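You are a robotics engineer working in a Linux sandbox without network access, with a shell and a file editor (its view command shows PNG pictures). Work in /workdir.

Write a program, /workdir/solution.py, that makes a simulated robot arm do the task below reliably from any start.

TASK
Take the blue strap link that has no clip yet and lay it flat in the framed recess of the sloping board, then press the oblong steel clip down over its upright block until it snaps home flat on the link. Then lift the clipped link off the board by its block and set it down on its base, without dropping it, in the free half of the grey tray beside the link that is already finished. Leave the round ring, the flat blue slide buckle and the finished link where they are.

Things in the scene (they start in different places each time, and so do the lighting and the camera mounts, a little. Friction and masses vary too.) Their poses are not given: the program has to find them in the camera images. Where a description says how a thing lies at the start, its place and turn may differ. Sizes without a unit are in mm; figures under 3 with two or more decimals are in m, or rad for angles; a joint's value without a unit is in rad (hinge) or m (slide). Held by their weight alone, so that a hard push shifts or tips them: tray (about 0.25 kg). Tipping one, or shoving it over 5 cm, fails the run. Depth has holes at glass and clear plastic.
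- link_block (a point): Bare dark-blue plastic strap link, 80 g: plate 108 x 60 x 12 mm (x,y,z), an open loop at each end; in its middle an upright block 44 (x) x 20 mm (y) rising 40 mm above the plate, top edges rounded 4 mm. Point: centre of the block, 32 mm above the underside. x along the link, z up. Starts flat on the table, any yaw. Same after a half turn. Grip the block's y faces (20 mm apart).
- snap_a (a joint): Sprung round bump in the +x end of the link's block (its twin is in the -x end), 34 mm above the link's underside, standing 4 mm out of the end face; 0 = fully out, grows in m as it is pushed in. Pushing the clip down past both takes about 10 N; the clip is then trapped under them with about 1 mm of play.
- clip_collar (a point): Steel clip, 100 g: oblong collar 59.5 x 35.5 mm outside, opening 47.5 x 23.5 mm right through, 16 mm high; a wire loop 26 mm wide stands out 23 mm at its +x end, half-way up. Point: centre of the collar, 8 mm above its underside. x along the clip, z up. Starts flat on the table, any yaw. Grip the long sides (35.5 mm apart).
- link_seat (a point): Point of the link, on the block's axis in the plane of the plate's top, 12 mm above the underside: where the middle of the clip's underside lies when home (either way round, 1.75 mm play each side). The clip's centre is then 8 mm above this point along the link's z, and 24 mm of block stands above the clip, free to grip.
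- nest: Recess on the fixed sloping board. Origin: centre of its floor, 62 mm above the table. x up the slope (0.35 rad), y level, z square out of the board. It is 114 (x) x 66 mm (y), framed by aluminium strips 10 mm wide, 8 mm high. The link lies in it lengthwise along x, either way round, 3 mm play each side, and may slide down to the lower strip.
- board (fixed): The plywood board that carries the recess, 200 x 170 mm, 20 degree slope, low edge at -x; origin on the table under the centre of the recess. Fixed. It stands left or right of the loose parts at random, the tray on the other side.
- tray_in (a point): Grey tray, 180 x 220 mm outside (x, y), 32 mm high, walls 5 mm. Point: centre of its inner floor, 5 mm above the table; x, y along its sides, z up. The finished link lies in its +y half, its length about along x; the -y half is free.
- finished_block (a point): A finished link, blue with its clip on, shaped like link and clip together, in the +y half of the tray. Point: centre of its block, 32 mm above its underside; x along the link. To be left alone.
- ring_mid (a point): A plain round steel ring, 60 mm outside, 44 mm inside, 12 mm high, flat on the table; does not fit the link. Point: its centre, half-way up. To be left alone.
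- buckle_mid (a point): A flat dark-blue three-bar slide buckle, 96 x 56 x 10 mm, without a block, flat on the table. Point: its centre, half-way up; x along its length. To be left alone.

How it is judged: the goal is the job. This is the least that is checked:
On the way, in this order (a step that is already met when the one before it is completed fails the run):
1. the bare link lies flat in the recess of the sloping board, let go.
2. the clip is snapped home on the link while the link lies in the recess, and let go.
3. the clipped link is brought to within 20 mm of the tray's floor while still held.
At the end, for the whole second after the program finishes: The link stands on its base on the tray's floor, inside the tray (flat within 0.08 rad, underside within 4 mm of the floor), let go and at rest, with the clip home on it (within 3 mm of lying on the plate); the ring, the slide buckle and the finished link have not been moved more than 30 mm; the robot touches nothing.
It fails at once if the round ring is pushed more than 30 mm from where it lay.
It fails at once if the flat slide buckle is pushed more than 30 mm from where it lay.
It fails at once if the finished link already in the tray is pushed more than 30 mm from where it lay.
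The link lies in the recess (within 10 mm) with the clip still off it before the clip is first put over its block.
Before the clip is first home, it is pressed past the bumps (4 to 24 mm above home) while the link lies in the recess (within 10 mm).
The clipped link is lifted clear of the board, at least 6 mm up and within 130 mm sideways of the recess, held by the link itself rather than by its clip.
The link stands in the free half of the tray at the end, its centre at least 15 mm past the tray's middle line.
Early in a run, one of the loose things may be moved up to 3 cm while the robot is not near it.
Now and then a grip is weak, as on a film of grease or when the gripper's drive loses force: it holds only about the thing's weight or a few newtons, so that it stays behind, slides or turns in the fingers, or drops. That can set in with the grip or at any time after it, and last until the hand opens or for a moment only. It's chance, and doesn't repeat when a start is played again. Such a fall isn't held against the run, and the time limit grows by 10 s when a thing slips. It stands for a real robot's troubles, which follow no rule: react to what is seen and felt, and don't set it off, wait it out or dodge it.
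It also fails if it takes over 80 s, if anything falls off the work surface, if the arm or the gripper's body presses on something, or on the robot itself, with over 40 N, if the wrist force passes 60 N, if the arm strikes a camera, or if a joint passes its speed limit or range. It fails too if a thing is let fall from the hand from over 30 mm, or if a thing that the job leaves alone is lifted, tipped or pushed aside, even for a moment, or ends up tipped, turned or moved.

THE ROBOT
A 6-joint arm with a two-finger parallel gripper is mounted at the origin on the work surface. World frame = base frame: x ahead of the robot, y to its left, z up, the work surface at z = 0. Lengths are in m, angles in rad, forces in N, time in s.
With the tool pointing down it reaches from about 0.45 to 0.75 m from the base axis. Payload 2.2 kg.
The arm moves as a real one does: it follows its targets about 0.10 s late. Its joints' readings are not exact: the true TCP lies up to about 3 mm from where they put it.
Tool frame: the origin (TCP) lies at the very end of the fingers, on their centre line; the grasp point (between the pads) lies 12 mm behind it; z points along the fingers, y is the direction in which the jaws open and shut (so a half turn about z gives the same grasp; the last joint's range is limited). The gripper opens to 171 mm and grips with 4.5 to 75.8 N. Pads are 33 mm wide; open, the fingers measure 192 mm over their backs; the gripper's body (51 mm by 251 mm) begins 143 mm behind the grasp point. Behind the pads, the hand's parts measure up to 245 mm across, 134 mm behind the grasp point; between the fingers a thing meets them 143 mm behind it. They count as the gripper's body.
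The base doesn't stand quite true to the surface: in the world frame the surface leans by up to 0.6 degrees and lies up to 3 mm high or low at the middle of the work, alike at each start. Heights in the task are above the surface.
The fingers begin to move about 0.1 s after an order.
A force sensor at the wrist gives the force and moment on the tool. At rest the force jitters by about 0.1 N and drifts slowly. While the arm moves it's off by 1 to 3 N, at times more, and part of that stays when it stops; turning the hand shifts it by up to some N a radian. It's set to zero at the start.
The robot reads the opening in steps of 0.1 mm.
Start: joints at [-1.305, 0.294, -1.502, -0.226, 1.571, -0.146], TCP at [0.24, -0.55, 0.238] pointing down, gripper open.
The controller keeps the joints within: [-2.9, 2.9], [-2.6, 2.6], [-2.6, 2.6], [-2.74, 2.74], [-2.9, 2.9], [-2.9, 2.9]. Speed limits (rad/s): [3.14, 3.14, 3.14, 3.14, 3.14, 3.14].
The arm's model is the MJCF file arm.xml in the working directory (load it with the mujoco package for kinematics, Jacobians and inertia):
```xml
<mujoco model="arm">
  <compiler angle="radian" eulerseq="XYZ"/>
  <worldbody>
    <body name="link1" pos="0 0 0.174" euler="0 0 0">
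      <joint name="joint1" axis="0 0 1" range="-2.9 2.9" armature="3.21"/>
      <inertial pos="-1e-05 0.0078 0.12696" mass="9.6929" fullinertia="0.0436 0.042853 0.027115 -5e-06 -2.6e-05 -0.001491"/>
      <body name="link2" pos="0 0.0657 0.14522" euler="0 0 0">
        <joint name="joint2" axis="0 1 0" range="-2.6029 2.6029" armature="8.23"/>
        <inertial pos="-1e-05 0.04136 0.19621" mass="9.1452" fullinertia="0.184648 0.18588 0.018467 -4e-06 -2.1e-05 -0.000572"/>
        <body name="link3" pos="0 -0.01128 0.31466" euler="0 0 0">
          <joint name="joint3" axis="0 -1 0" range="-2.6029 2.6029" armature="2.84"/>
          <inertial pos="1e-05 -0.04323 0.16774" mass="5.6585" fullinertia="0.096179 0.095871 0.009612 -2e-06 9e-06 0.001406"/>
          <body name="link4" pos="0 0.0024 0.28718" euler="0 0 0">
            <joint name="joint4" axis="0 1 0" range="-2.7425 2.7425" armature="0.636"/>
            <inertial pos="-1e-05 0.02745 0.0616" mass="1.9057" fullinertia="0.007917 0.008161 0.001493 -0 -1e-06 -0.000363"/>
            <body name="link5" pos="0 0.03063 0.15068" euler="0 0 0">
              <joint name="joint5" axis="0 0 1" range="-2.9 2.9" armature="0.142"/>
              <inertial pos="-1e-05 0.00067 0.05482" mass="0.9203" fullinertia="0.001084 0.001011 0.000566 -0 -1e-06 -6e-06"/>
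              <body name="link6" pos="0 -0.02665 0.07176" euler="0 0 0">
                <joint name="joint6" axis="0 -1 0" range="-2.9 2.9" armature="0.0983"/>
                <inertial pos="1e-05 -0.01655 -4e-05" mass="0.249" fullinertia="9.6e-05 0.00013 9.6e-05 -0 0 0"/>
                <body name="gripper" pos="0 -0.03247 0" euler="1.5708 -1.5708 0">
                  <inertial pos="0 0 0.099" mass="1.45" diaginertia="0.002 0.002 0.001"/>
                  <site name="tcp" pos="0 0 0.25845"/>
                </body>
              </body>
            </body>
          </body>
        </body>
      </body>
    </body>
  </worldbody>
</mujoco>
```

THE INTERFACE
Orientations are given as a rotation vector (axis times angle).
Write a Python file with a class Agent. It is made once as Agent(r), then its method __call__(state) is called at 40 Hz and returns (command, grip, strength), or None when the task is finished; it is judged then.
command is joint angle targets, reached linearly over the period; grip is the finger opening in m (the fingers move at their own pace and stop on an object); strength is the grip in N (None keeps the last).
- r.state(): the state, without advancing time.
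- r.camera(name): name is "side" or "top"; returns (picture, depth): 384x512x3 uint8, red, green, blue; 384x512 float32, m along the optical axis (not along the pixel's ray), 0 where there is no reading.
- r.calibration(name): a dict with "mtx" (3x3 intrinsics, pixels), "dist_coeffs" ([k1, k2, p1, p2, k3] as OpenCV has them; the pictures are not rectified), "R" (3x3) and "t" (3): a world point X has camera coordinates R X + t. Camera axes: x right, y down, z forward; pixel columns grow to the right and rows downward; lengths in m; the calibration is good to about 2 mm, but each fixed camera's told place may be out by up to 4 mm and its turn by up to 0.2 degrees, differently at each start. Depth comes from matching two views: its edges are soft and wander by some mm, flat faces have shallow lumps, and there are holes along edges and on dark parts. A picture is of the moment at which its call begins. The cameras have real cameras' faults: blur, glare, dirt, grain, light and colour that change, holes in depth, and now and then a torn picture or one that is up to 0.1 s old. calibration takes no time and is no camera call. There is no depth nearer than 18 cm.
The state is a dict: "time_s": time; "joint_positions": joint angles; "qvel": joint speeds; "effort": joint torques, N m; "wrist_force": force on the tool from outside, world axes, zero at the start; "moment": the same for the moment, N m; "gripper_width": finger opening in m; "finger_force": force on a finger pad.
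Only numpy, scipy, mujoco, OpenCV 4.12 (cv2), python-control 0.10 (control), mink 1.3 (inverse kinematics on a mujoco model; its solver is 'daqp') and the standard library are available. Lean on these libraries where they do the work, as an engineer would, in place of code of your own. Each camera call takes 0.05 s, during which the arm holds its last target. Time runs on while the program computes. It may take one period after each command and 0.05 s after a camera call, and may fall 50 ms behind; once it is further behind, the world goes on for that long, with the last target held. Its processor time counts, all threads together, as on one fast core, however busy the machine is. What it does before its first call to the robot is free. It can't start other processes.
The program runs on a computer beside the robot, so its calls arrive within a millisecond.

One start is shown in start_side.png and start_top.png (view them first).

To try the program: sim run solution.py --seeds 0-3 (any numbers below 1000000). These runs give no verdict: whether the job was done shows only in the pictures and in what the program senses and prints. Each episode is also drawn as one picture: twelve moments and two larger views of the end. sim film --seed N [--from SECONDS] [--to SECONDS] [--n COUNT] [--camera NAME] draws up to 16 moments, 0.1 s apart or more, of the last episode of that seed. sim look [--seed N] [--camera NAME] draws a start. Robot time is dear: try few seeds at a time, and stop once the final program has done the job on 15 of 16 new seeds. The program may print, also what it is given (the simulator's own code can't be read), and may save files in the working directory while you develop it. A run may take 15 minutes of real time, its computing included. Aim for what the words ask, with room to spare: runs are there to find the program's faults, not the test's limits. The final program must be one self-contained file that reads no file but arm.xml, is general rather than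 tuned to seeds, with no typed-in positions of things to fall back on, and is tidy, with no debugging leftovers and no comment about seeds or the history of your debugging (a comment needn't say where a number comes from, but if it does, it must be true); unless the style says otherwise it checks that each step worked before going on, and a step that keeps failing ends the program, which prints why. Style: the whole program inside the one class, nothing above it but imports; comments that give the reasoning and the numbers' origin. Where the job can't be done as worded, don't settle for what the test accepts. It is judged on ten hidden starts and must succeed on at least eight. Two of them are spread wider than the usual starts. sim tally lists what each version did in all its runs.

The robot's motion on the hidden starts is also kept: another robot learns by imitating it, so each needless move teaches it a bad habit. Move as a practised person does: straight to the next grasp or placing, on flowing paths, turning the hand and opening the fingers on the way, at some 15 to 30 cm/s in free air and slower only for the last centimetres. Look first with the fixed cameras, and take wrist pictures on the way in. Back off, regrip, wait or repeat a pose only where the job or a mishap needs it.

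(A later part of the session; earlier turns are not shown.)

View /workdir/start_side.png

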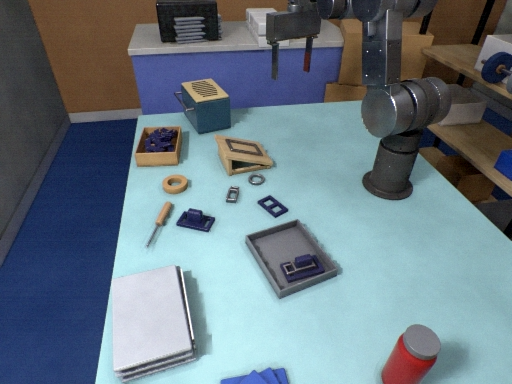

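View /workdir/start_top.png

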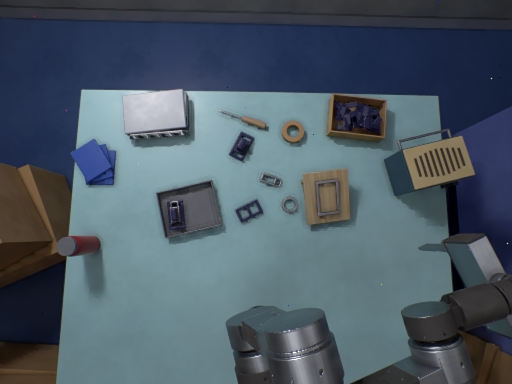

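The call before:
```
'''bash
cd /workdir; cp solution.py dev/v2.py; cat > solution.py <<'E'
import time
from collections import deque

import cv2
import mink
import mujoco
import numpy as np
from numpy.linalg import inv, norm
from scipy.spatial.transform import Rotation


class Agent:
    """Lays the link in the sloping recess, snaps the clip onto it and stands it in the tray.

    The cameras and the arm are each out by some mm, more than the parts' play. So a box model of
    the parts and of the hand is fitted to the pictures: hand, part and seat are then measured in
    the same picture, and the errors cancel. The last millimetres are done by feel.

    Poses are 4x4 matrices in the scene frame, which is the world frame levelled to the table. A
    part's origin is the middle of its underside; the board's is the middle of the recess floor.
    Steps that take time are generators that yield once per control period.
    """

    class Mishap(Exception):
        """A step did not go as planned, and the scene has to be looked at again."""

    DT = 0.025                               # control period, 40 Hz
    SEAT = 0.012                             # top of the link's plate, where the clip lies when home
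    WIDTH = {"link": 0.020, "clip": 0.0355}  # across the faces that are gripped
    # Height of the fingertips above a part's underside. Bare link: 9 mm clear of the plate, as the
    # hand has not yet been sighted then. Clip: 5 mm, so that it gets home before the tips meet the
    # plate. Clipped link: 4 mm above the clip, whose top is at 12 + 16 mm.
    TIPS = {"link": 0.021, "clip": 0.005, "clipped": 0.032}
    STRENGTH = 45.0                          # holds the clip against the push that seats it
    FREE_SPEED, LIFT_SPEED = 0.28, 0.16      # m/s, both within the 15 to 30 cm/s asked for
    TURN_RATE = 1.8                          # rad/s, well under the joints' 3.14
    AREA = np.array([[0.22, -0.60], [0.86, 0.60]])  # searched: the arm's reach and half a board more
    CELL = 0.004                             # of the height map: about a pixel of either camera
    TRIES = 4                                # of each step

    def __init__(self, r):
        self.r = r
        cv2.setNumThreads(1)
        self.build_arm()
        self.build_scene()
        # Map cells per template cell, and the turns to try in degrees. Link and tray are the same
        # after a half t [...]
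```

        radius = min(0.52, (1 - share) * norm(start[:2, 3]) + share * norm(goal[:2, 3]))
        pose[:2, 3] *= max(1.0, radius / norm(pose[:2, 3]))
        return pose

    def glide(self, goal, speed, guarded=True):
        start, goal = self.aim, inv(self.base) @ goal
        seconds = max(norm(goal[:3, 3] - start[:3, 3]) / speed, self.angle(start, goal) / self.TURN_RATE)
        ticks = max(1, round(seconds / self.DT))
        for done in range(1, ticks + 1):
            self.aim = self.between(start, goal, done / ticks)
            yield from self.tick(guarded)

    def rise(self, height, guarded=True):
        here = self.base @ self.aim
        yield from self.glide(self.rigid(self.upward(here) * height) @ here, self.LIFT_SPEED, guarded)

    def upward(self, pose):
        return self.poses["board"][:3, 2] if self.over_board(pose[:3, 3]) else np.array([0, 0, 1.0])

    def over_board(self, point, margin=0.0):
        x, y, _ = self.carry(inv(self.poses["board"]), point)
        return abs(x) < 0.1 + margin and abs(y) < 0.085 + margin

    def travel(self, goal, approach):
        """Lifts clear and crosses to `approach` above a goal, turning the hand on the way.

        The lowest point is kept 55 mm up, above the tray's walls, and 135 mm up near the board, whose
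        high edge is at 96 mm and the block of a link on it at 118.
        """
        start, end = self.base @ self.aim, self.rigid(self.upward(goal) * approach) @ goal
        if norm(self.carry(inv(goal), start[:3, 3])[:2]) < 0.03:
            return
        hang = self.grasp[2, 3] if self.held else 0.0
        floor = 0.135 + hang
        lift = (floor if self.over_board(start[:3, 3]) else 0.055 + hang) - start[2, 3]
        if lift > 0:
            yield from self.rise(lift)
            start = self.base @ self.aim
        way = [self.between(start, end, share) for share in np.arange(0.05, 0.96, 0.05)]
        low = [pose for pose in way if self.over_board(pose[:3, 3], 0.055) and pose[2, 3] < floor - 0.008]
        for via in low[:1] + low[1:][-1:]:
            via[2, 3] = floor
            yield from self.glide(via, self.FREE_SPEED)
        yield from self.glide(end, self.FREE_SPEED)

    # ------------------------------------------------------------------ thinking while moving
    # Fits are generators too, and are worked off in slices between commands so the arm never stalls.

    def ponder(self, thought):
        self.thought = thought

    def think(self):
        deadline = time.process_time() + 0.015          # leaves room in the period for a last slice
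        while self.thought and time.process_time() < deadline:
            try:
                next(self.thought)
            except StopIteration as done:
                self.thought, self.answer = None, done.value

    def conclude(self):
        while self.thought:
            yield from self.tick()
        return self.answer

    @staticmethod
    def finish(thought):
        """Thinks a thought to its end at once, for when the arm is at rest."""
        while True:
            try:
                next(thought)
            except StopIteration as done:
                return done.value

    def check(self, question, complaint, meanwhile=()):
        """Puts a question to one picture while moving on. That may be torn, so a 'no' gets a longer look."""
        self.ponder(question(self.look(side=1)))
        yield from meanwhile
        if not (yield from self.conclude()):
            yield from self.settle()
            if not self.finish(question(self.look(side=3, top=2))):
                raise self.Mishap(complaint)

    # ------------------------------------------------------------------ finding things
    # The scores are those of `support`. In trial pictures a part in its true pose scored 0.8 to 0.97,
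    # and the clip's model on the ring or the buckle up to 0.78. Fit parameters are all in m: an angle
    # is given as the arc at a radius of the thing's size.

    def survey(self):
        for name in ("side", "top"):
            self.open_camera(name)
        views = self.look(side=4, top=4)                # 4 frames halve the depth's noise
        self.level(views)
        # Each camera is shifted so that both agree on the board, where accuracy matters most.
        board = self.finish(self.match("board", self.height_map(views)))[0]
        shifts = [self.finish(self.fit([view], ["board"], lambda x: {"board": self.shifted(board, x)},
                                       [0.02] * 3, (2, 2, 1.3, 0.8, 0.8, 0.8))) for view in views]
        middle = np.mean(shifts, 0)
        for view, shift in zip(views, shifts):
            view["camera"]["pose"][:2, 3] += (middle - shift)[:2]
        self.poses["board"] = self.shifted(board, middle)
        if self.support(views, {"board": self.poses["board"]}) < 0.7:
            raise self.Mishap("the board is not to be seen")
        if not self.finish(self.find_tray(views)):
            raise self.Mishap("the tray is not to be seen")
        for name in ("link", "clip"):
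            if not self.finish(self.find(name, views, 0.7)):
                raise self.Mishap(f"the {name} is not to be seen")

    def find_tray(self, views):
        """Finds the tray by its walls, and maps the ground on which link and clip may be looked for."""
        heights, known = self.height_map(views), self.poses.get("tray")
        yield
        # Cut off at about the height that the thin walls show in the map, the finished link cannot outweigh them.
        rough = (yield from self.match("tray", np.minimum(heights, 0.022), known))[0]
        tray = self.shifted(rough, (yield from self.fit(
            views[-1:], ["tray"], lambda x: {"tray": self.shifted(rough, x)}, [0.02] * 3, (2, 2, 1.3, 1.3, 1.3))))
        if self.support(views, {"tray": tray}) < 0.15:  # the finished link is not modelled: a true pose gets 0.3 to 0.6
            return False
        x, y = (np.arange(n) * self.CELL + low for n, low in zip(heights.shape, self.AREA[0]))
        grid = np.stack(np.meshgrid(x, y, [0], indexing="ij"), -1)[:, :, 0]
        along, across, _ = np.moveaxis(self.carry(inv(tray), grid), 2, 0)
        fuller_side = np.sum(heights * across * (abs(along) < 0.07) * (abs(across) < 0.09))
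        if (fuller_side if known is None else tray[:3, 0] @ known[:3, 0]) < 0:
            tray, across = tray @ self.rigid(rotvec=(0, 0, np.pi)), -across
        yield
        ground = self.relief({"board": self.poses["board"], "tray": tray}, x, y)
        self.poses["tray"], self.ground = tray, cv2.GaussianBlur(ground, (0, 0), 1.0)
        # Left out: the ground's steep edges, where depth is soft, and the finished link's half of the tray.
        self.open_ground = ((cv2.morphologyEx(ground, cv2.MORPH_GRADIENT, np.ones((5, 5))) < 0.02)
                            & ~((abs(along) < 0.1) & (abs(across - 0.06) < 0.06)))
        return True

    def candidates(self, name, views, near):
        """The five best distinct matches of a part, each laid on the table, the board or the tray."""
        heights = (self.height_map(views, self.ground) - self.ground) * self.open_ground
        board, found = self.poses["board"], []
        for pose in (yield from self.match(name, heights, near)):
            raised = self.rigid((0, 0, -(inv(board) @ pose)[2, 3] / board[2, 2])) @ pose
            if self.over_board(raised[:3, 3]):
                local = inv(board) @ raised
                pose = board @ self.rigid(local[:3, 3], (0, 0, np.arctan2(local[1, 0], local[0, 0])))
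            elif all(abs((inv(self.poses["tray"]) @ pose)[:2, 3]) < (0.09, 0.11)):
                pose = self.rigid((0, 0, 0.005)) @ pose
            if all(norm(pose[:3, 3] - other[:3, 3]) > 0.012 or self.angle(pose, other) > 0.45 for other in found):
                found.append(pose)
        return found[:5]

    def find(self, name, views, enough, guesses=(), near=None, fallen=False):
        """Tries the guesses and then the matches until one is sure; books the best if it is good enough."""
        sure = 0.81 if name == "clip" and near is not None else 0.88
        results = []
        for starts in (guesses, None):
            if starts is None:
                starts = yield from self.candidates(name, views, near)
            for start in starts:
                results.append((yield from self.refine(name, views, start)))
                if results[-1][0] > sure:
                    break
            results.sort(key=lambda result: -result[0])
            if results and results[0][0] > sure:
                break
        score, pose = results[0]
        # A part that fell may lie askew on a strip or another part. Flat is likelier, so askew must fit better.
        for _, flat in results[:1 if score > sure else 3] if fallen else ():
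            def askew(x):
                return self.assembly(name, flat @ self.rigid(x[:3], x[3:] / 0.04))

            x = yield from self.fit(views, [name], askew, [0.01] * 6, (1.8, 1.8, 1.5, 1.2, 1, 0.7, 0.7))
            rival = self.support(views, askew(x))
            if rival > score + 0.04:
                score, pose = rival, askew(x)[name]
        if score > enough:
            self.poses.update(self.assembly(name, pose))
        return score > enough

    def refine(self, name, views, start):
        """Slides and turns a part on the plane it lies on; returns its score and pose."""
        def lying(x):
            return self.assembly(name, start @ self.rigid((x[0], x[1], 0), (0, 0, x[2] / 0.05)))

        x = yield from self.fit(views, [name], lying, [0.01] * 3, (1.6, 1.6, 1.2, 0.7, 0.7))
        return self.support(views, lying(x)), lying(x)[name]

    def confirm_link(self, views):
        """Is the link where it was let go? If so, the hand's reading of that place beats one picture's."""
        known = self.poses["link"]
        score, pose = yield from self.refine("link", views, known)
        return score > 0.72 and norm(pose[:3, 3] - known[:3, 3]) < 0.008

    def follow(self, name, views):
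        """Keeps a part's known pose unless it has clearly been moved; then looks for it close by."""
        known = self.poses[name]
        score, pose = yield from self.refine(name, views, known)
        if score > 0.7 and norm(pose[:3, 3] - known[:3, 3]) < 0.004 and self.angle(pose, known) < 0.12:
            return True
        return (yield from self.find(name, views, 0.78 if len(views) == 1 else 0.7, [pose], near=known))

    def search(self, views, enough):
        """Finds link and clip after a mishap, and whether the clip is over the block or even home."""
        link, clip = self.poses["link"], self.poses["clip"]
        guesses = [link, self.facing(self.poses["board"], link)]
        if self.clip_on_link is not None:
            return (yield from self.find("link", views, enough, guesses, fallen=True))
        del self.poses["clip"]                          # it may be on the link, which then scores less
        found = yield from self.find("link", views, enough - 0.1, guesses, fallen=True)
        self.poses["clip"] = clip
        if not found:
            return False
        threaded = [self.clip_seat() @ self.rigid((0, 0, height), (0, 0, turn))
                    for height in np.arange(0, 0.034, 0.004) for turn in (0, np.pi)]
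        start = max(threaded, key=lambda pose: self.support(views, {"clip": pose}))
        x = yield from self.fit(views, ["clip"], lambda x: {"clip": start @ self.rigid(x)},
                                (0.001, 0.001, 0.005), (1.5, 1, 0.7))
        if self.support(views, {"clip": start @ self.rigid(x)}) < 0.6:
            return (yield from self.find("clip", views, enough, [clip], fallen=True))
        self.poses["clip"] = start @ self.rigid(x)
        if (inv(self.clip_seat()) @ self.poses["clip"])[2, 3] < 0.005:
            self.mark_clipped()
        return True

    def sight_held(self, views, seat):
        """Measures where the hand truly is and how the part sits in it; False if it cannot be placed so.

        The pads leave a part three freedoms: along x, along z, and a turn about y. A link that waits for
        its clip may have slid down the recess. Across the recess the hand's reading is then trusted,
        because the same fingers laid the link there.
        """
        name, hand, link = self.held, self.base @ views[0]["tool"], self.poses["link"]
        onto_link = name == "clip" and self.over_board(seat[:3, 3])

        def slid(grasp, dx, dz, arc):
            return self.rigid((dx, 0, dz), (0, arc / 0.04, 0)) @ grasp

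        def arrange(x):
            moved = self.rigid(seat[:3, :3] @ x[:3]) @ hand
            poses = {**self.hand_poses(moved, views[0]["width"]), **self.assembly(name, moved @ slid(start, *x[3:6]))}
            if onto_link:
                poses["link"] = link @ self.rigid((x[6], 0, 0))
            return poses

        def rate(x):
            return self.support(views, {name: arrange(x)[name]}, arrange(x))

        # How far out each may be: the hand (3), the part in it (3), the waiting link.
        spread = ([0.0015, 0.0005, 0.0015, 0.004, 0.003, 0.001, 0.003] if onto_link else
                  [0.005, 0.005, 0.005, 0.006, 0.005, 0.001])
        focus, start = [name, "hand", "link"] if onto_link else [name, "hand"], self.grasp
        x = yield from self.fit(views, focus, arrange, spread, (1.8, 1.8, 1, 0.7, 0.7))
        # Unslipped, the clip scored 0.67 or more in trials and the link 0.9, with an arc under 1 mm.
        if rate(x) < (0.6 if name == "clip" else 0.8) or abs(x[5]) > 0.002:
            tried = []
            for start in [slid(self.grasp, dx, dz, 0.04 * turn) for dx in (-0.008, 0, 0.008)
                          for dz in (-0.008, 0, 0.008, 0.016) for turn in np.arange(-0.75, 0.8, 0.15)]:
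                tried.append((rate(0 * x), start))
                yield
            start, spread[5] = max(tried, key=lambda result: result[0])[1], 0.005
            x = yield from self.fit(views, focus, arrange, spread, (1.8, 1.8, 1, 1, 0.7, 0.7))
        grasp = slid(start, *x[3:6])
        if rate(x) < 0.5 or self.angle(grasp, self.grasp) > 0.45:   # at 0.45 rad a fingertip's corner dips 7 mm
            return False
        if onto_link:
            self.poses["link"] = arrange(x)["link"]
        self.grasp, self.base = grasp, self.rigid(seat[:3, :3] @ x[:3]) @ self.base
        return True

    # ------------------------------------------------------------------ pictures and height maps

    def open_camera(self, name):
        told = self.r.calibration(name)
        pixels = np.stack(np.meshgrid(np.arange(512.0), np.arange(384.0)), -1).reshape(-1, 1, 2)
        rays = cv2.undistortPoints(pixels, told["mtx"], told["dist_coeffs"]).reshape(384, 512, 2)
        pose = np.eye(4)
        pose[:3, :3], pose[:3, 3] = told["R"].T, -told["R"].T @ told["t"]
        self.cameras[name] = {"pose": pose, "mtx": told["mtx"], "dist": told["dist_coeffs"],
                              "rays": np.dstack([rays, np.ones((384, 512))]).astype(np.float32)}

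    def look(self, **frames):
        """One view per camera: its frames averaged into red, green, blue and depth, and the hand's state."""
        views = []
        for name, count in frames.items():
            colour, depth, hits = (np.zeros((384, 512) + channels, np.float32) for channels in ((3,), (), ()))
            states = []
            for _ in range(count):
                states.append(self.r.state())
                picture, ranges = self.r.camera(name)
                colour += picture
                depth += ranges
                hits += ranges > 0
            state = states[count // 2]
            views.append({"camera": self.cameras[name], "tool": self.tool(state), "width": state["gripper_width"],
                          "image": np.dstack([colour / count, depth / np.maximum(hits, 1)])})
        return views

    def cloud(self, view):
        """A view's points in the work area, up to above the tallest work, without the fingers."""
        camera = view["camera"]
        points = cv2.transform(camera["rays"] * view["image"][..., 3:], camera["pose"][:3]).reshape(-1, 3)
        x, y, z = points.T
        (x0, y0), (x1, y1) = self.AREA
        points = points[(x > x0) & (x < x1) & (y > y0) & (y < y1) & (z < 0.15) & (z > -0.04)]
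        x, y, z = self.carry(inv(self.base @ view["tool"]), points).T
        return points[(abs(x) > 0.03) | (abs(y) > view["width"] / 2 + 0.025) | (z > 0.012)]

    def level(self, views):
        """Puts the table at z = 0 for each camera; the mean of the two tells how the arm's base stands."""
        middle = np.r_[self.AREA.mean(0), 0]

        def levelling(plane):
            return inv(self.rigid(middle + (0, 0, plane[2]), (plane[1], -plane[0], 0)) @ self.rigid(-middle))

        planes = []
        for view in views:
            points = self.cloud(view)[::3]
            terms = np.c_[(points - middle)[:, :2], np.ones(len(points))]
            plane = np.array([0, 0, np.median(points[:, 2])])
            for band in (0.012, 0.008, 0.006, 0.005):   # closing in on twice the depth's noise
                on = abs(points[:, 2] - terms @ plane) < band
                plane = np.linalg.lstsq(terms[on], points[on, 2], rcond=None)[0]
            planes.append(plane)
            view["camera"]["pose"] = levelling(plane) @ view["camera"]["pose"]
        self.base = levelling(np.mean(planes, 0))

    def height_map(self, views, unseen=0.0):
        shape = np.round((self.AREA[1] - self.AREA[0]) / self.CELL).astype(int) + 1
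        points = np.concatenate([self.cloud(view) for view in views])
        cells = np.ravel_multi_index(np.round((points[:, :2] - self.AREA[0]) / self.CELL).astype(int).T, shape)
        total, count = (cv2.GaussianBlur(np.bincount(cells, weights, shape.prod()).reshape(shape).astype(np.float32),
                                         (0, 0), 0.7) for weights in (points[:, 2], None))
        return (total + 0.01 * unseen) / (count + 0.01)

    def make_templates(self, name, coarse, span, step):
        """A thing's height map at each turn, blurred like the measured one, with 16 mm of table around it."""
        cell = coarse * self.CELL
        half = int(norm(self.corners[name][:, :2], axis=1).max() / cell) + 4
        fine = (np.arange(4 * (2 * half + 1)) - 4 * half - 1.5) * cell / 4
        rim = cv2.getStructuringElement(cv2.MORPH_ELLIPSE, (8 // coarse + 1,) * 2)
        templates = []
        for yaw in np.radians(np.arange(0, span, step)):
            pose = self.rigid(rotvec=(0, 0, yaw))
            if name == "board":                         # the recess is 62 mm up and slopes by 0.35 rad
                pose = pose @ self.rigid((0, 0, 0.062), (0, -0.35, 0))
            height = cv2.resize(self.relief({name: pose}, fine, fine), None, None, 0.25, 0.25, cv2.INTER_AREA)
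            mask = cv2.dilate((height > 0.006).astype(np.float32), rim)    # leaves out the tray's 5 mm floor
            height = cv2.GaussianBlur(height, (0, 0), 1.3 / coarse)
            templates.append((pose, mask * (height - height[mask > 0].mean()), mask))
        return coarse, templates

    def match(self, name, heights, near=None, reach=0.045):
        """A thing's best place for each turn, best first. The reach covers the 3 cm it may be moved.

        The score is the share of the relief that the template explains. Its level is free, for the
        depth's lumps, and its scale nearly so, for the soft edges of thin parts.
        """
        coarse, templates = self.templates[name]
        if coarse > 1:
            heights = cv2.blur(heights, (3, 3))[::coarse, ::coarse]
        cell, half = coarse * self.CELL, len(templates[0][1]) // 2
        last, low = np.array(heights.shape) - 1, np.zeros(2, int)
        heights = np.pad(heights, half)
        if near is not None:
            low = np.clip((near[:2, 3] - reach - self.AREA[0]) / cell, 0, last).astype(int)
            high = low + int(2 * reach / cell) + 2 * half + 1
            heights = heights[low[0]:high[0], low[1]:high[1]]
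        found = []
        for pose, template, mask in templates:
            power = np.sum(template ** 2)
            total, square, overlap = (cv2.matchTemplate(a, b, cv2.TM_CCORR) for a, b in (
                (heights, mask), (heights ** 2, mask), (heights, template)))
            relief = np.maximum(square - total ** 2 / mask.sum(), 0.5 * power)
            scale = np.clip(overlap / power, 0.6, 1.8)
            _, score, _, (col, row) = cv2.minMaxLoc(scale * (2 * overlap - scale * power) / relief)
            found.append((score, self.rigid((*(self.AREA[0] + (low + (row, col)) * cell), 0)) @ pose))
            yield
        return [pose for _, pose in sorted(found, key=lambda hit: -hit[0])]

    # ------------------------------------------------------------------ fitting the model to the pictures

    def patches(self, views, focus, poses):
        """For each view that shows them, the pixels around the things in focus and rays through those pixels."""
        points = np.concatenate([self.carry(poses[name], self.corners[name]) for name in focus])
        patches = []
        for view in views:
            camera = view["camera"]
            local = self.carry(inv(camera["pose"]), points)
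            pixels = cv2.projectPoints(local, np.zeros(3), np.zeros(3), camera["mtx"], camera["dist"])[0][:, 0]
            low = np.clip(pixels.min(0).astype(int) - 4, 0, (504, 376))
            high = np.maximum(pixels.max(0).astype(int) + 6, low + 8)
            window = np.s_[low[1]:high[1], low[0]:high[0]]
            seen = view["image"][window]
            # Rays scattered within the pixels resolve an edge to a fraction of one. Large things have
            # edge enough for one ray a pixel.
            samples = 2 if np.prod(high - low) < 2500 else 1
            rays = np.repeat(camera["rays"][window][:, :, None], samples, 2).astype(float)
            for axis in (0, 1):
                offset = (self.jitter[axis][window] + np.arange(samples) / samples) % 1 - 0.5
                rays[..., axis] += offset / camera["mtx"][axis, axis]
            outline = np.zeros(seen.shape[:2], np.uint8)
            cv2.fillConvexPoly(outline, cv2.convexHull(np.round(pixels - low).astype(np.int32)), 1)
            # What is well in front of the focus is the arm, which the model lacks.
            in_front = ((seen[..., 3] > 0) & (seen[..., 3] < local[:, 2].min() - 0.04)).astype(np.uint8)
            use = cv2.dilate(outline, np.ones((7, 7))) > cv2.dilate(in_front, np.ones((5, 5)))
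            use = np.dstack([use, use, use, use & (seen[..., 3] > 0)])
            if use[..., 3].sum() > 60:
                patches.append({"origin": camera["pose"][:3, 3].copy(), "rays": rays @ camera["pose"][:3, :3].T,
                                "seen": seen, "use": use,
                                "hand": self.hand_poses(self.base @ view["tool"], view["width"])})
        return patches

    @staticmethod
    def as_sensed(depth):
        """Blurs small steps in depth and keeps large ones, with the widths that best matched trial pictures."""
        return cv2.bilateralFilter(depth.astype(np.float32), 5, 0.08, 1.0)

    def draw(self, patch, poses, repaint=False):
        """The model's colour and depth in a patch. Repainting fits a colour to each face, whatever the light."""
        geom, depth, normal = self.cast({**patch["hand"], **poses}, patch["origin"], patch["rays"])
        rows, cols, samples = patch["rays"].shape[:3]
        axes = self.scene_data.geom_xmat.reshape(-1, 3, 3)[geom]
        face = 3 * self.paint[geom] + abs(np.einsum("ni,nij->nj", normal, axes)).argmax(1)
        lens = 0.55                                     # blur of the colour pictures, in pixels
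        if repaint:
            faces, which = np.unique(face, return_inverse=True)
            shares = np.eye(len(faces), dtype=np.float32)[which].reshape(rows, cols, samples, -1).mean(2)
            shares = cv2.GaussianBlur(shares, (0, 0), lens).reshape(rows, cols, -1)[patch["use"][..., 0]]
            colours = patch["seen"][patch["use"][..., 0], :3]
            mean, weight = colours.mean(0), np.ones((len(shares), 1), np.float32)
            for _ in range(2):                          # the second round discounts glints and shadows
                tones = np.linalg.solve(shares.T @ (weight * shares) + 0.05 * np.eye(len(faces)),
                                        shares.T @ (weight * (colours - mean)))
                miss = abs(colours - mean - shares @ tones).sum(1, keepdims=True)
                weight = 1 / (1 + (miss / (3 * np.median(miss) + 10)) ** 2)
            patch["palette"] = np.tile(mean, (3 * self.paint[-1] + 3, 1))
            patch["palette"][faces] += tones
        image = np.c_[patch["palette"][face], depth.astype(np.float32)].reshape(rows, cols, samples, 4)
        image = sum(image[:, :, i] for i in range(samples)) / samples
        return np.dstack([cv2.GaussianBlur(image[..., :3], (0, 0), lens), self.as_sensed(image[..., 3])])

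    def support(self, views, focus, others=()):
        """How well the depth bears out the poses in focus: 1 if exactly, 0 if the things are absent or hidden."""
        poses = {**self.poses, **dict(others), **focus}
        without = {name: pose for name, pose in poses.items() if name not in focus}
        unexplained = expected = 0.0
        for patch in self.patches(views, focus, poses):
            use, seen = patch["use"][..., 3], patch["seen"][..., 3]
            there, gone = (self.as_sensed(self.cast({**patch["hand"], **scene}, patch["origin"], patch["rays"])[1]
                                          .reshape(*use.shape, -1).mean(2)) for scene in (poses, without))
            miss = seen - there - np.clip(np.median((seen - there)[use]), -0.004, 0.004)    # less the depth's lumps
            miss, signal = (cv2.GaussianBlur(np.clip(d, -0.03, 0.03) * use, (0, 0), 0.8) for d in (miss, there - gone))
            near = cv2.dilate((abs(signal) > 0.002).astype(np.uint8), np.ones((3, 3))) > 0
            unexplained += np.sum(miss[near] ** 2)
            expected += np.sum(signal ** 2)
        return (expected - unexplained) / (expected + 1e-3)

    def fit(self, views, focus, arrange, spread, blurs):
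        """Finds the x for which the poses arrange(x) look like the views, x being about 0 +- spread.

        One robust Gauss-Newton step is taken per entry of `blurs` (pixels), coarse to fine. It is
        written out so that it can be paused between renderings.
        """
        spread = np.array(spread, float)
        x, sloped_at = np.zeros(len(spread)), None
        step = 0.0018                                   # for the slopes: half a pixel either way

        def scene(x):
            return {**self.poses, **arrange(x)}

        def soften(image):
            # Colour also loses its broad changes, which are mostly shadow and glare.
            image = cv2.GaussianBlur(image, (0, 0), blur)
            return image - cv2.GaussianBlur(image, (0, 0), 2.5 + 2 * blur) * np.float32([1, 1, 1, 0])

        patches = self.patches(views, focus, scene(x))
        for blur in blurs:
            info, pull = np.diag(spread ** -2), -x / spread ** 2
            stale = sloped_at is None or abs(x - sloped_at).max() > step
            sloped_at = x if stale else sloped_at
            for patch in patches:
                model = self.draw(patch, scene(x), repaint=True)
                if stale:
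                    patch["slopes"] = []
                    for nudge in step * np.eye(len(x)):
                        yield
                        patch["slopes"].append((self.draw(patch, scene(x + nudge))
                                                - self.draw(patch, scene(x - nudge))) / (2 * step))
                use = patch["use"]
                miss = (patch["seen"] - model) * use
                miss[..., 3] = np.clip(miss[..., 3] - np.median(miss[use[..., 3], 3]), -0.05, 0.05) * use[..., 3]
                miss, model = soften(miss), cv2.GaussianBlur(model, (0, 0), blur)
                # A pixel counts less the noisier the patch, the steeper the edge it is on, and the
                # worse it fits. The three colours count as one, and blurred neighbours share their say.
                noise = 1.5 * np.median(abs(miss[use[..., 0]]), 0) + (2, 2, 2, 0.0005)
                edge = (cv2.Sobel(model, -1, 1, 0) ** 2 + cv2.Sobel(model, -1, 0, 1) ** 2) / 64
                variance = (noise ** 2 + (0.6 * blur) ** 2 * edge + miss ** 2 / 6) * (3, 3, 3, 1) * 30 * blur ** 2
                slopes = np.array([soften(slope * use).ravel() for slope in patch["slopes"]])
                weighted = slopes * (use / variance).ravel()
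                info += weighted @ slopes.T
                pull += weighted @ miss.ravel()
                yield
            x = x + np.linalg.solve(info, pull)
        return x

    # ------------------------------------------------------------------ the model of the scene

    def build_scene(self):
        """Each thing as groups of boxes (x0, x1, y0, y1, z0, z1 in mm), a group being of one colour.

        The sizes are the task's, but for the link's loops, the clip's wire, the board's thickness and
        the hand's details, which were read off the pictures.
        """
        def frame(x0, x1, half, wall, z0, z1):
            return [(x0, x0 + wall, -half, half, z0, z1), (x1 - wall, x1, -half, half, z0, z1),
                    (x0, x1, -half, wall - half, z0, z1), (x0, x1, half - wall, half, z0, z1)]

        finger = [[(-16.5, 16.5, 2.2, 10.4, -150, 0)], [(-16.5, 16.5, 0, 2.2, -75, 0)]]
        parts = {
            "table": [[(-2000, 2000, -2000, 2000, -10, 0)]],
            "board": [[(-100, 100, -85, 85, -12, 0)], frame(-67, 67, 43, 10, 0, 8)],
            "tray": [[(-90, 90, -110, 110, 0, 5)], frame(-90, 90, 110, 5, 0, 32)],
            "link": [frame(-54, 54, 30, 10, 0, 12) + [(-31, 31, -30, 30, 0, 12)],
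                     [(-22, 22, -10, 10, 12, 49), (-20.5, 20.5, -8.5, 8.5, 12, 52)]],
            "clip": [frame(-29.75, 29.75, 17.75, 6, 0, 16), frame(25, 55, 15.5, 5, 5.5, 10.5)],
            "hand": [[(-25.5, 25.5, -125.5, 125.5, -240, -164)]],
            "finger_a": finger, "finger_b": finger}
        xml, paint, self.corners = "", [], {}
        for name, groups in parts.items():
            boxes = np.reshape(sum(groups, []), (-1, 3, 2)) / 1000
            xml += f'<body name="{name}" mocap="true">' + "".join(
                '<geom type="box" pos="%f %f %f" size="%f %f %f"/>' % (*box.mean(1), *np.ptp(box, 1) / 2)
                for box in boxes) + "</body>"
            for group in groups:
                paint += [paint[-1] + 1 if paint else 0] * len(group)
            self.corners[name] = np.concatenate([np.stack(np.meshgrid(*box), -1).reshape(-1, 3) for box in boxes])
        # Of the hand, a fit attends only to the last 60 mm of the fingers.
        self.corners["hand"] = np.stack(np.meshgrid([-0.017, 0.017], [-0.025, 0.025], [-0.06, 0]), -1).reshape(-1, 3)
        self.scene = mujoco.MjModel.from_xml_string(f"<mujoco><worldbody>{xml}</worldbody></mujoco>")
        self.scene_data = mujoco.MjData(self.scene)
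        self.paint, self.names = np.array(paint), list(parts)

    def hand_poses(self, hand, width):
        pad = self.rigid((0, width / 2, 0))
        return {"hand": hand, "finger_a": hand @ pad, "finger_b": hand @ np.diag([-1.0, -1, 1, 1]) @ pad}

    def assembly(self, name, pose):
        """The poses of all that moves with a part."""
        if name == "link" and self.clip_on_link is not None:
            return {"link": pose, "clip": pose @ self.clip_on_link}
        return {name: pose}

    def cast(self, poses, origin, rays):
        """The box, the distance in ray lengths and the normal that each ray meets among the posed things."""
        data, n = self.scene_data, rays.size // 3
        data.mocap_pos[:] = 0, 0, -50                   # all the rest is out of sight
        for name, pose in poses.items():
            i = self.names.index(name)
            data.mocap_pos[i] = pose[:3, 3]
            mujoco.mju_mat2Quat(data.mocap_quat[i], pose[:3, :3].ravel())
        mujoco.mj_kinematics(self.scene, data)
        geom, depth, normal = np.empty(n, np.int32), np.empty(n), np.empty(3 * n)
        mujoco.mj_multiRay(self.scene, data, origin, rays.ravel(), None, True, -1, geom, depth, normal, n, 30.0)
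        return geom, depth, normal.reshape(n, 3)

    def relief(self, poses, x, y):
        """The model's heights on a grid, seen from so far above that the rays are all but parallel."""
        eye = np.array([x.mean(), y.mean(), 20.0])
        rays = np.stack(np.meshgrid(x, y, [0.0], indexing="ij"), -1).reshape(-1, 3) - eye
        depth = self.cast({**poses, "table": np.eye(4)}, eye, rays)[1]
        return ((1 - depth) * eye[2]).reshape(len(x), len(y)).astype(np.float32)

    # ------------------------------------------------------------------ poses

    @staticmethod
    def rigid(xyz=(0, 0, 0), rotvec=(0, 0, 0)):
        pose = np.eye(4)
        pose[:3, :3] = cv2.Rodrigues(np.array(rotvec, float))[0]
        pose[:3, 3] = xyz
        return pose

    @staticmethod
    def carry(pose, points):
        return np.asarray(points) @ pose[:3, :3].T + pose[:3, 3]

    @staticmethod
    def angle(a, b):
        return Rotation.from_matrix(a[:3, :3].T @ b[:3, :3]).magnitude()

    def facing(self, pose, other):
        """A pose or its half turn, whichever has its x more along the other's."""
        return pose @ self.rigid(rotvec=(0, 0, np.pi * (pose[:3, 0] @ other[:3, 0] < 0)))

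    def shifted(self, pose, x):
        """The board or the tray slid by x[:2] on the table and turned by the arc x[2] at 0.1 m."""
        return self.rigid(pose[:3, 3] + (x[0], x[1], 0), (0, 0, x[2] / 0.1)) @ self.rigid(-pose[:3, 3]) @ pose
E
cat > dev/wrap.txt <<'E'

_Base = Agent
import pickle, os, traceback
np.set_printoptions(precision=3, suppress=True, linewidth=170)
class Agent(_Base):
    def __init__(s, r):
        s.log=[]; s.looks=[]; s.notes=[]; s.n=0
        super().__init__(r)
    def note(s,*a):
        if s.state['time_s']>0: print('  %.2f'%s.state['time_s'],*[np.round(x,3) if not isinstance(x,str) else x for x in a])
    def snapshot(s):
        import copy
        return copy.deepcopy({k:getattr(s,k,None) for k in('poses','base','held','grasp','clip_on_link','ground','open_ground')})
    def refine(s,n,v,st):
        o=yield from super().refine(n,v,st); s.note('refine',n,o[0],o[1][:3,3],'moved',np.round(1e3*norm(o[1][:3,3]-st[:3,3]),1)); return o
    def press(s,seat,*a):
        t=s.state['time_s']; h=yield from super().press(seat,*a); s.note('pressed',s.held,np.round(1e3*(inv(seat)@s.hand()@s.grasp)[:3,3],1)); return h
    def support(s,*a):
        s.sc=super().support(*a); return s.sc
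    def sight_held(s,v,seat):
        b,g=s.base,s.grasp; ok=yield from super().sight_held(v,seat); d=s.grasp@inv(g)
        s.note('held',s.held,str(ok),s.sc,'base',np.round(1e3*(s.base-b)[:3,3],1),'slid',np.round(1e3*d[:3,3],1),'pitch',d[0,2]); return ok
    def search(s,v,e):
        ok=yield from super().search(v,e); s.note('search',str(ok),s.sc,'link',s.poses['link'][:3,3],s.poses['link'][2,2],'clip',s.poses['clip'][:3,3],s.poses['clip'][2,2],str(s.clip_height()),str(s.clip_on_link is not None)); return ok
    def look(s,**f):
        v=super().look(**f); s.looks.append((s.state['time_s'],list(f),[{k:x for k,x in w.items() if k!='camera'} for w in v],s.snapshot())); return v
    def inject(s,o): return o
    def __call__(s,st):
        t=time.process_time()
        try:
            o=super().__call__(st)
            if o is not None: o=s.inject(o)
        except Exception: traceback.print_exc(file=__import__('sys').stdout); o=None
        s.log.append((st,None if o is None else o[0].copy(),s.opening,time.process_time()-t,s.held,s.base.copy()))
        if o is None:
            print('board',s.poses['board'][:3,3],'lean',getattr(s,'lean',None))
            pickle.dump(dict(log=s.log,looks=s.looks,cameras=s.cameras,cal={n:s.r.calibration(n) for n in('top','side')},extra=s.notes,end=s.snapshot()),open('/workdir/dev/last.pkl','wb'))
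        return o
E
cat > dev/mock.py <<'E'
# kinematic mock: perfect perception, delayed arm; checks clearances, joint limits and tracking
import sys; sys.path[:0]=['dev','.']
import numpy as np, solution, io, contextlib
from numpy.linalg import inv,norm
np.set_printoptions(precision=2,suppress=True,linewidth=190)
class M(solution.Agent):
    def make_templates(s,*a): return None
    def survey(s): s.poses.update(s.layout)
    def look(s,**k): return []
    def yes(s,*a):
        for i in range(3): yield
        return True
    follow=confirm_link=sight_held=find_tray=yes
    def press(s,seat,*a):
        s.seat=seat; h=yield from super().press(seat,*a); s.seat=None; return h
rng=np.random.default_rng(int(sys.argv[1])); U=rng.uniform
for k in range(int(sys.argv[2])):
    class R:
        def state(s): return st
    a=M(R()); a.seat=None; sg=rng.choice([-1,1]); T=lambda x,y,w:a.rigid((x,y,0),(0,0,w))
    while True:
        b=np.array([U(.36,.64),sg*U(.22,.45)]); t=np.array([U(.35,.64),-sg*U(.2,.42)]); l=np.array([U(.38,.73),U(-.22,.22)]); c=np.array([U(.38,.73),U(-.22,.22)])
        if .46<norm(b)<.76 and .43<norm(t)<.75 and min(norm(l),norm(c))>.41 and min(norm(l-b),norm(c-b),norm(l-t),norm(c-t))>.19 and norm(l-c)>.1: break
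    B=T(*b,U(-.5,.5))@a.rigid((0,0,.062),(0,-.35,0)); a.layout=dict(board=B,tray=T(*t,U(-.5,.5)),link=T(*l,U(0,7)),clip=T(*c,U(0,7)))
    q=[np.array([-1.305,.294,-1.502,-.226,1.571,-.146])]*4; w=.171; n=0; err=0; gap=1; gw=None; P=[]; out=io.StringIO()
    while n<3000:
        st=dict(time_s=n*.025,joint_positions=q[-4],wrist_force=np.zeros(3),gripper_width=w,finger_force=45.); n+=1
        if a.seat is not None: st['wrist_force']=a.seat[:3,2]*max(0,-(inv(a.seat)@a.tool(st)@a.grasp)[2,3])*9000
        with contextlib.redirect_stdout(out): o=a(st)
        if o is None: break
        q.append(o[0].copy()); H=a.tool(st); P.append(H[:3,3])
        err=max(err,norm((a.tool({'joint_positions':q[-1]})-a.reference())[:3,3]))
        stop=.0355 if a.held=='clip' or (not a.held and norm(H[:3,3]-a.poses['clip'][:3,3])<.012) else .02
        w=max(w+np.clip(o[1]-w,-.003,.003),stop)
        pts=a.carry(H,[(x,y,0) for x in(-.0165,.0165) for y in(-w/2-.01,w/2+.01)])
        if a.held:
            lo,hi=a.corners[a.held].min(0),a.corners[a.held].max(0); pts=np.r_[pts,a.carry(H@a.grasp,[(x,y,0) for x in np.linspace(lo[0],hi[0],7) for y in np.linspace(lo[1],hi[1],4)])]
        if norm((inv(B)@H)[:2,3])>.012:
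            L=a.carry(inv(B),pts); g=[p[2]-(.008 if abs(p[0])<.067 and abs(p[1])<.043 else 0) for p in L if abs(p[0])<.105 and abs(p[1])<.09]
            if a.in_recess() and a.held!='link': g+=[p[2]-.052 for p in L if abs(p[0])<.025 and abs(p[1])<.012]
            if g and min(g)<gap: gap=min(g); gw=(a.held,round(n*.025,1))
    q=np.array(q); print(k,'T %.1f'%(n*.025),'len %.2f'%norm(np.diff(P,axis=0),axis=1).sum(),'r %.2f'%norm(b),'lean',a.lean,'err %.1f'%(err*1e3),'gap %.0f'%(gap*1e3),gw,'q3 %.2f'%q[:,2].min(),'|q|',abs(q).max(0)[[3,5]],'v %.2f'%(abs(np.diff(q,axis=0)).max()*40),out.getvalue()[:60].strip())
E
export OMP_NUM_THREADS=1 OPENBLAS_NUM_THREADS=1; for i in 1 2 3; do python dev/mock.py $i 20 > dev/mk$i.txt 2>&1 & done; python dev/fo.py | cut -c1-170; wait; cat dev/mk?.txt | cut -c1-130; python dev/h2.py 2>&1 | tail -3
```

```text
0 1.35 ok 1mm 0d 0.2s | ok 0mm 0d 0.2s | ok 0mm 0d 0.2s | ok 0mm 0d 0.2s | ok 1mm 3d 0.3s | ok 0mm 0d 0.1s | ok 1mm 1d 0.2s | ok 1mm 1d 0.1s | 
1 0.97 ok 1mm 1d 0.2s | ok 0mm 2d 0.2s | ok 0mm 1d 0.1s | ok 1mm 1d 0.2s | ok 1mm 3d 0.2s | ok 0mm 0d 0.2s | ok 0mm 2d 0.1s | ok 1mm 2d 0.2s | 
2 1.08 ok 1mm 2d 0.2s | ok 1mm 1d 0.1s | ok 1mm 1d 0.2s | ok 1mm 2d 0.2s | ok 1mm 0d 0.1s | ok 1mm 2d 0.1s | ok 1mm 1d 0.1s | ok 1mm 2d 0.1s | 
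3 0.96 ok 1mm 1d 0.2s | ok 1mm 0d 0.2s | ok 1mm 1d 0.2s | ok 1mm 1d 0.2s | ok 1mm 3d 0.1s | ok 1mm 2d 0.1s | ok 0mm 2d 0.1s | ok 0mm 2d 0.1s | 
4 1.07 ok 1mm 0d 0.2s | ok 1mm 0d 0.2s | ok 1mm 1d 0.2s | ok 1mm 1d 0.2s | ok 2mm 1d 0.1s | ok 1mm 4d 0.1s | ok 1mm 1d 0.1s | ok 1mm 4d 0.1s | 
5 1.43 ok 0mm 0d 0.2s | ok 1mm 0d 0.1s | ok 0mm 0d 0.1s | ok 1mm 0d 0.1s | ok 2mm 1d 0.3s | ok 1mm 5d 0.1s | ok 1mm 1d 0.1s | ok 1mm 5d 0.3s | 
6 0.98 ok 1mm 1d 0.1s | ok 2mm 2d 0.1s | ok 1mm 1d 0.1s | ok 1mm 0d 0.1s | ok 2mm 5d 0.1s | ok 1mm 4d 0.1s | ok 2mm 1d 0.1s | ok 1mm 6d 0.1s | 
7 0.81 ok 2mm 0d 0.1s | ok 2mm 0d 0.1s | ok 1mm 1d 0.2s | ok 1mm 0d 0.2s | ok 1mm 2d 0.1s | ok 1mm 1d 0.1s | ok 1mm 0d 0.1s | ok 3mm 6d 0.1s | 
8 0.75 ok 1mm 0d 0.1s | ok 1mm 1d 0.1s | ok 1mm 1d 0.1s | ok 1mm 2d 0.1s | ok 3mm 1d 0.2s | ok 2mm 2d 0.2s | ok 0mm 2d 0.2s | ok 0mm 0d 0.1s | 
9 0.82 ok 3mm 1d 0.1s | ok 3mm 1d 0.1s | ok 2mm 1d 0.1s | ok 3mm 2d 0.1s | ok 2mm 0d 0.1s | ok 2mm 0d 0.1s | ok 1mm 0d 0.1s | ok 2mm 3d 0.2s | 
10 0.8 ok 2mm 0d 0.1s | ok 1mm 0d 0.1s | ok 1mm 0d 0.2s | ok 1mm 2d 0.2s | ok 1mm 1d 0.1s | ok 1mm 1d 0.1s | ok 1mm 1d 0.1s | ok 2mm 5d 0.2s | 
11 0.78 ok 2mm 0d 0.1s | ok 2mm 1d 0.1s | ok 1mm 0d 0.1s | ok 1mm 0d 0.1s | ok 3mm 10d 0.1s | ok 1mm 4d 0.1s | NO 22mm 21d 0.3s | ok 3mm 8d 0.1s | 
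0 T 21.8 len 3.04 r 0.54 lean 0 err 0.0 gap 15 (None, 8.8) q3 -2.36 |q| [1.39 1.11] v 1.73 Done: the clipped link stands in the tr
1 T 23.7 len 3.58 r 0.72 lean 0 err 0.0 gap 22 (None, 8.6) q3 -2.29 |q| [1.26 1.75] v 1.18 Done: the clipped link stands in the tr
2 T 22.0 len 3.13 r 0.68 lean 0 err 0.0 gap 21 (None, 8.5) q3 -2.34 |q| [1.41 0.94] v 0.85 Done: the clipped link stands in the tr
3 T 21.5 len 2.99 r 0.66 lean 0 err 0.0 gap 11 (None, 8.5) q3 -2.36 |q| [1.21 0.99] v 0.87 Done: the clipped link stands in the tr
4 T 23.2 len 3.43 r 0.52 lean 0 err 0.0 gap 13 (None, 9.3) q3 -2.29 |q| [1.32 1.14] v 1.44 Done: the clipped link stands in the tr
5 T 23.7 len 3.67 r 0.67 lean 0 err 0.0 gap 19 (None, 8.6) q3 -2.30 |q| [1.24 1.22] v 0.88 Done: the clipped link stands in the tr
6 T 22.6 len 3.29 r 0.56 lean 0 err 0.0 gap 18 (None, 8.7) q3 -2.35 |q| [1.56 1.65] v 1.72 Done: the clipped link stands in the tr
7 T 21.8 len 3.06 r 0.64 lean 0 err 0.0 gap 20 (None, 7.8) q3 -2.33 |q| [1.36 1.29] v 1.24 Done: the clipped link stands in the tr
8 T 22.2 len 3.13 r 0.54 lean 0 err 0.0 gap 13 (None, 9.0) q3 -2.35 |q| [1.56 1.61] v 1.18 Done: the clipped link stands in the tr
9 T 20.7 len 2.76 r 0.75 lean 0 err 0.0 gap 28 (None, 8.2) q3 -2.19 |q| [1.09 0.87] v 1.97 Done: the clipped link stands in the tr
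10 T 24.0 len 3.70 r 0.60 lean 0 err 0.0 gap 18 (None, 9.6) q3 -2.36 |q| [1.55 1.04] v 1.17 Done: the clipped link stands in the t
11 T 21.0 len 2.83 r 0.49 lean 0 err 0.0 gap 23 ('clip', 11.7) q3 -2.43 |q| [1.24 1.49] v 1.99 Done: the clipped link stands in th
12 T 23.9 len 3.61 r 0.60 lean 0 err 0.0 gap 23 (None, 9.1) q3 -2.32 |q| [1.6  0.79] v 1.02 Done: the clipped link stands in the t
13 T 21.0 len 2.87 r 0.60 lean 0 err 0.0 gap 14 (None, 8.3) q3 -2.48 |q| [1.27 1.53] v 2.33 Done: the clipped link stands in the t
14 T 22.0 len 3.12 r 0.62 lean 0 err 0.0 gap 22 (None, 9.6) q3 -2.39 |q| [1.29 1.81] v 1.55 Done: the clipped link stands in the t
15 T 22.5 len 3.24 r 0.55 lean 0 err 0.0 gap 22 (None, 9.5) q3 -2.43 |q| [1.61 1.76] v 1.39 Done: the clipped link stands in the t
16 T 21.9 len 3.10 r 0.48 lean 0.2 err 0.0 gap 19 (None, 7.7) q3 -2.48 |q| [1.28 1.84] v 1.58 Done: the clipped link stands in the
17 T 24.1 len 3.78 r 0.63 lean 0 err 0.0 gap 18 (None, 9.3) q3 -2.50 |q| [1.28 1.04] v 0.93 Done: the clipped link stands in the t
18 T 24.4 len 3.78 r 0.69 lean 0 err 0.0 gap 25 (None, 10.2) q3 -2.40 |q| [1.3  1.57] v 1.10 Done: the clipped link stands in the 
19 T 23.2 len 3.43 r 0.62 lean 0 err 0.0 gap 13 (None, 8.6) q3 -2.30 |q| [1.3  0.87] v 1.06 Done: the clipped link stands in the t
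0 T 24.0 len 3.71 r 0.60 lean 0.05 err 0.0 gap 24 (None, 9.0) q3 -2.48 |q| [1.48 1.4 ] v 1.10 Done: the clipped link stands in the
1 T 21.1 len 2.84 r 0.63 lean 0 err 0.0 gap 27 (None, 8.2) q3 -2.40 |q| [1.34 0.81] v 1.57 Done: the clipped link stands in the tr
2 T 21.3 len 2.99 r 0.62 lean 0 err 0.0 gap 20 (None, 8.5) q3 -2.34 |q| [1.48 0.91] v 1.53 Done: the clipped link stands in the tr
3 T 20.9 len 2.78 r 0.57 lean 0 err 0.0 gap 20 ('clip', 11.9) q3 -2.35 |q| [1.56 1.97] v 1.26 Done: the clipped link stands in the
4 T 22.2 len 3.17 r 0.59 lean 0 err 0.0 gap 17 (None, 9.1) q3 -2.35 |q| [1.52 1.59] v 0.93 Done: the clipped link stands in the tr
5 T 21.8 len 3.08 r 0.61 lean 0 err 0.0 gap 17 (None, 8.8) q3 -2.38 |q| [1.43 1.47] v 1.37 Done: the clipped link stands in the tr
6 T 20.7 len 2.77 r 0.63 lean 0 err 0.0 gap 22 (None, 7.9) q3 -2.49 |q| [1.5  0.96] v 1.36 Done: the clipped link stands in the tr
7 T 22.2 len 3.20 r 0.69 lean 0 err 0.0 gap 21 (None, 8.2) q3 -2.26 |q| [1.34 1.01] v 0.92 Done: the clipped link stands in the tr
8 T 20.5 len 2.71 r 0.71 lean 0 err 0.0 gap 16 (None, 7.5) q3 -2.27 |q| [1.13 1.14] v 0.84 Done: the clipped link stands in the tr
9 T 22.5 len 3.27 r 0.62 lean 0.05 err 0.0 gap 29 (None, 9.1) q3 -2.45 |q| [1.52 1.37] v 0.92 Done: the clipped link stands in the
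10 T 23.2 len 3.51 r 0.60 lean 0 err 0.0 gap 22 (None, 8.7) q3 -2.32 |q| [1.32 1.3 ] v 1.67 Done: the clipped link stands in the t
11 T 21.2 len 2.88 r 0.50 lean 0 err 0.0 gap -101 ('clip', 10.2) q3 -2.36 |q| [1.39 1.9 ] v 1.04 Done: the clipped link stands in 
12 T 21.2 len 2.94 r 0.63 lean 0.05 err 0.0 gap 23 (None, 8.2) q3 -2.47 |q| [1.31 0.83] v 2.13 Done: the clipped link stands in th
13 T 23.9 len 3.64 r 0.74 lean 0 err 0.0 gap 22 (None, 8.9) q3 -2.27 |q| [1.18 0.82] v 0.93 Done: the clipped link stands in the t
14 T 22.8 len 3.35 r 0.57 lean 0 err 0.0 gap 12 (None, 9.2) q3 -2.27 |q| [1.15 1.57] v 1.30 Done: the clipped link stands in the t
15 T 22.2 len 3.16 r 0.66 lean 0 err 0.0 gap 24 (None, 9.0) q3 -2.33 |q| [1.25 0.91] v 1.52 Done: the clipped link stands in the t
16 T 22.0 len 3.13 r 0.67 lean 0 err 0.0 gap 22 (None, 8.2) q3 -2.39 |q| [1.41 0.42] v 1.00 Done: the clipped link stands in the t
17 T 23.4 len 3.54 r 0.64 lean 0.05 err 0.0 gap 29 (None, 8.9) q3 -2.47 |q| [1.5  1.76] v 1.17 Done: the clipped link stands in th
18 T 21.8 len 3.05 r 0.61 lean 0 err 0.0 gap 20 (None, 8.5) q3 -2.33 |q| [1.46 1.44] v 0.85 Done: the clipped link stands in the t
19 T 24.9 len 3.97 r 0.52 lean 0 err 0.0 gap 15 ('clip', 15.1) q3 -2.39 |q| [1.22 1.49] v 1.01 Done: the clipped link stands in th
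0 T 22.1 len 3.12 r 0.59 lean 0 err 0.0 gap 18 (None, 8.8) q3 -2.41 |q| [1.31 1.2 ] v 1.24 Done: the clipped link stands in the tr
1 T 20.9 len 2.76 r 0.64 lean 0 err 0.0 gap 19 (None, 8.4) q3 -2.28 |q| [1.2  1.31] v 2.42 Done: the clipped link stands in the tr
2 T 24.0 len 3.67 r 0.69 lean 0 err 0.0 gap 19 (None, 9.2) q3 -2.30 |q| [1.25 1.02] v 0.85 Done: the clipped link stands in the tr
3 T 23.4 len 3.54 r 0.59 lean 0 err 0.0 gap 11 (None, 8.9) q3 -2.26 |q| [1.2  1.46] v 1.11 Done: the clipped link stands in the tr
4 T 21.9 len 3.10 r 0.58 lean 0 err 0.0 gap 26 (None, 8.7) q3 -2.40 |q| [1.59 0.73] v 1.09 Done: the clipped link stands in the tr
5 T 21.6 len 3.02 r 0.56 lean 0 err 0.0 gap 16 (None, 8.2) q3 -2.47 |q| [1.71 1.24] v 1.15 Done: the clipped link stands in the tr
6 T 21.0 len 2.83 r 0.60 lean 0 err 0.0 gap 24 (None, 8.5) q3 -2.43 |q| [1.42 0.89] v 1.02 Done: the clipped link stands in the tr
7 T 22.8 len 3.29 r 0.51 lean 0 err 0.0 gap 18 ('clip', 12.8) q3 -2.32 |q| [1.32 1.6 ] v 1.22 Done: the clipped link stands in the
8 T 21.6 len 3.00 r 0.65 lean 0 err 0.0 gap 21 (None, 8.8) q3 -2.34 |q| [1.49 1.23] v 1.04 Done: the clipped link stands in the tr
9 T 21.1 len 2.88 r 0.55 lean 0 err 0.0 gap 20 ('clip', 11.6) q3 -2.45 |q| [1.32 1.15] v 1.17 Done: the clipped link stands in the
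10 T 22.8 len 3.38 r 0.61 lean 0 err 0.0 gap 13 ('clip', 12.8) q3 -2.43 |q| [1.24 1.85] v 0.90 Done: the clipped link stands in th
11 T 22.2 len 3.16 r 0.61 lean 0 err 0.0 gap 22 (None, 8.7) q3 -2.34 |q| [1.46 0.88] v 0.94 Done: the clipped link stands in the t
12 T 21.4 len 2.95 r 0.67 lean 0 err 0.0 gap 46 ('clip', 12.9) q3 -2.48 |q| [1.43 0.28] v 0.92 Done: the clipped link stands in th
13 T 25.1 len 3.97 r 0.59 lean 0 err 0.0 gap 19 (None, 10.3) q3 -2.29 |q| [1.19 1.21] v 0.95 Done: the clipped link stands in the 
14 T 21.6 len 2.92 r 0.58 lean 0 err 0.0 gap 14 (None, 7.8) q3 -2.50 |q| [1.27 1.28] v 2.18 Done: the clipped link stands in the t
15 T 21.9 len 3.13 r 0.64 lean 0 err 0.0 gap 20 (None, 8.3) q3 -2.46 |q| [1.35 1.06] v 1.16 Done: the clipped link stands in the t
16 T 21.2 len 2.90 r 0.58 lean 0 err 0.0 gap 22 (None, 8.3) q3 -2.36 |q| [1.49 0.88] v 1.70 Done: the clipped link stands in the t
17 T 22.7 len 3.37 r 0.61 lean 0 err 0.0 gap 19 (None, 9.3) q3 -2.44 |q| [1.16 1.21] v 0.88 Done: the clipped link stands in the t
18 T 22.1 len 3.17 r 0.58 lean 0 err 0.0 gap 20 (None, 8.2) q3 -2.39 |q| [1.67 0.98] v 1.04 Done: the clipped link stands in the t
19 T 22.6 len 3.27 r 0.74 lean 0 err 0.0 gap 23 (None, 8.8) q3 -2.20 |q| [1.16 1.18] v 0.99 Done: the clipped link stands in the t
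    V=setup(a,run,i); t=time.process_time(); ok=a.finish(a.sight_held(V,a.clip_seat())); rows.append(pic(a)); print(s,ok,a.last,time.process_time()-t)
                                                                                                                         ^^^^^^
AttributeError: 'A' object has no attribute 'last'. Did you mean: 'cast'?
```

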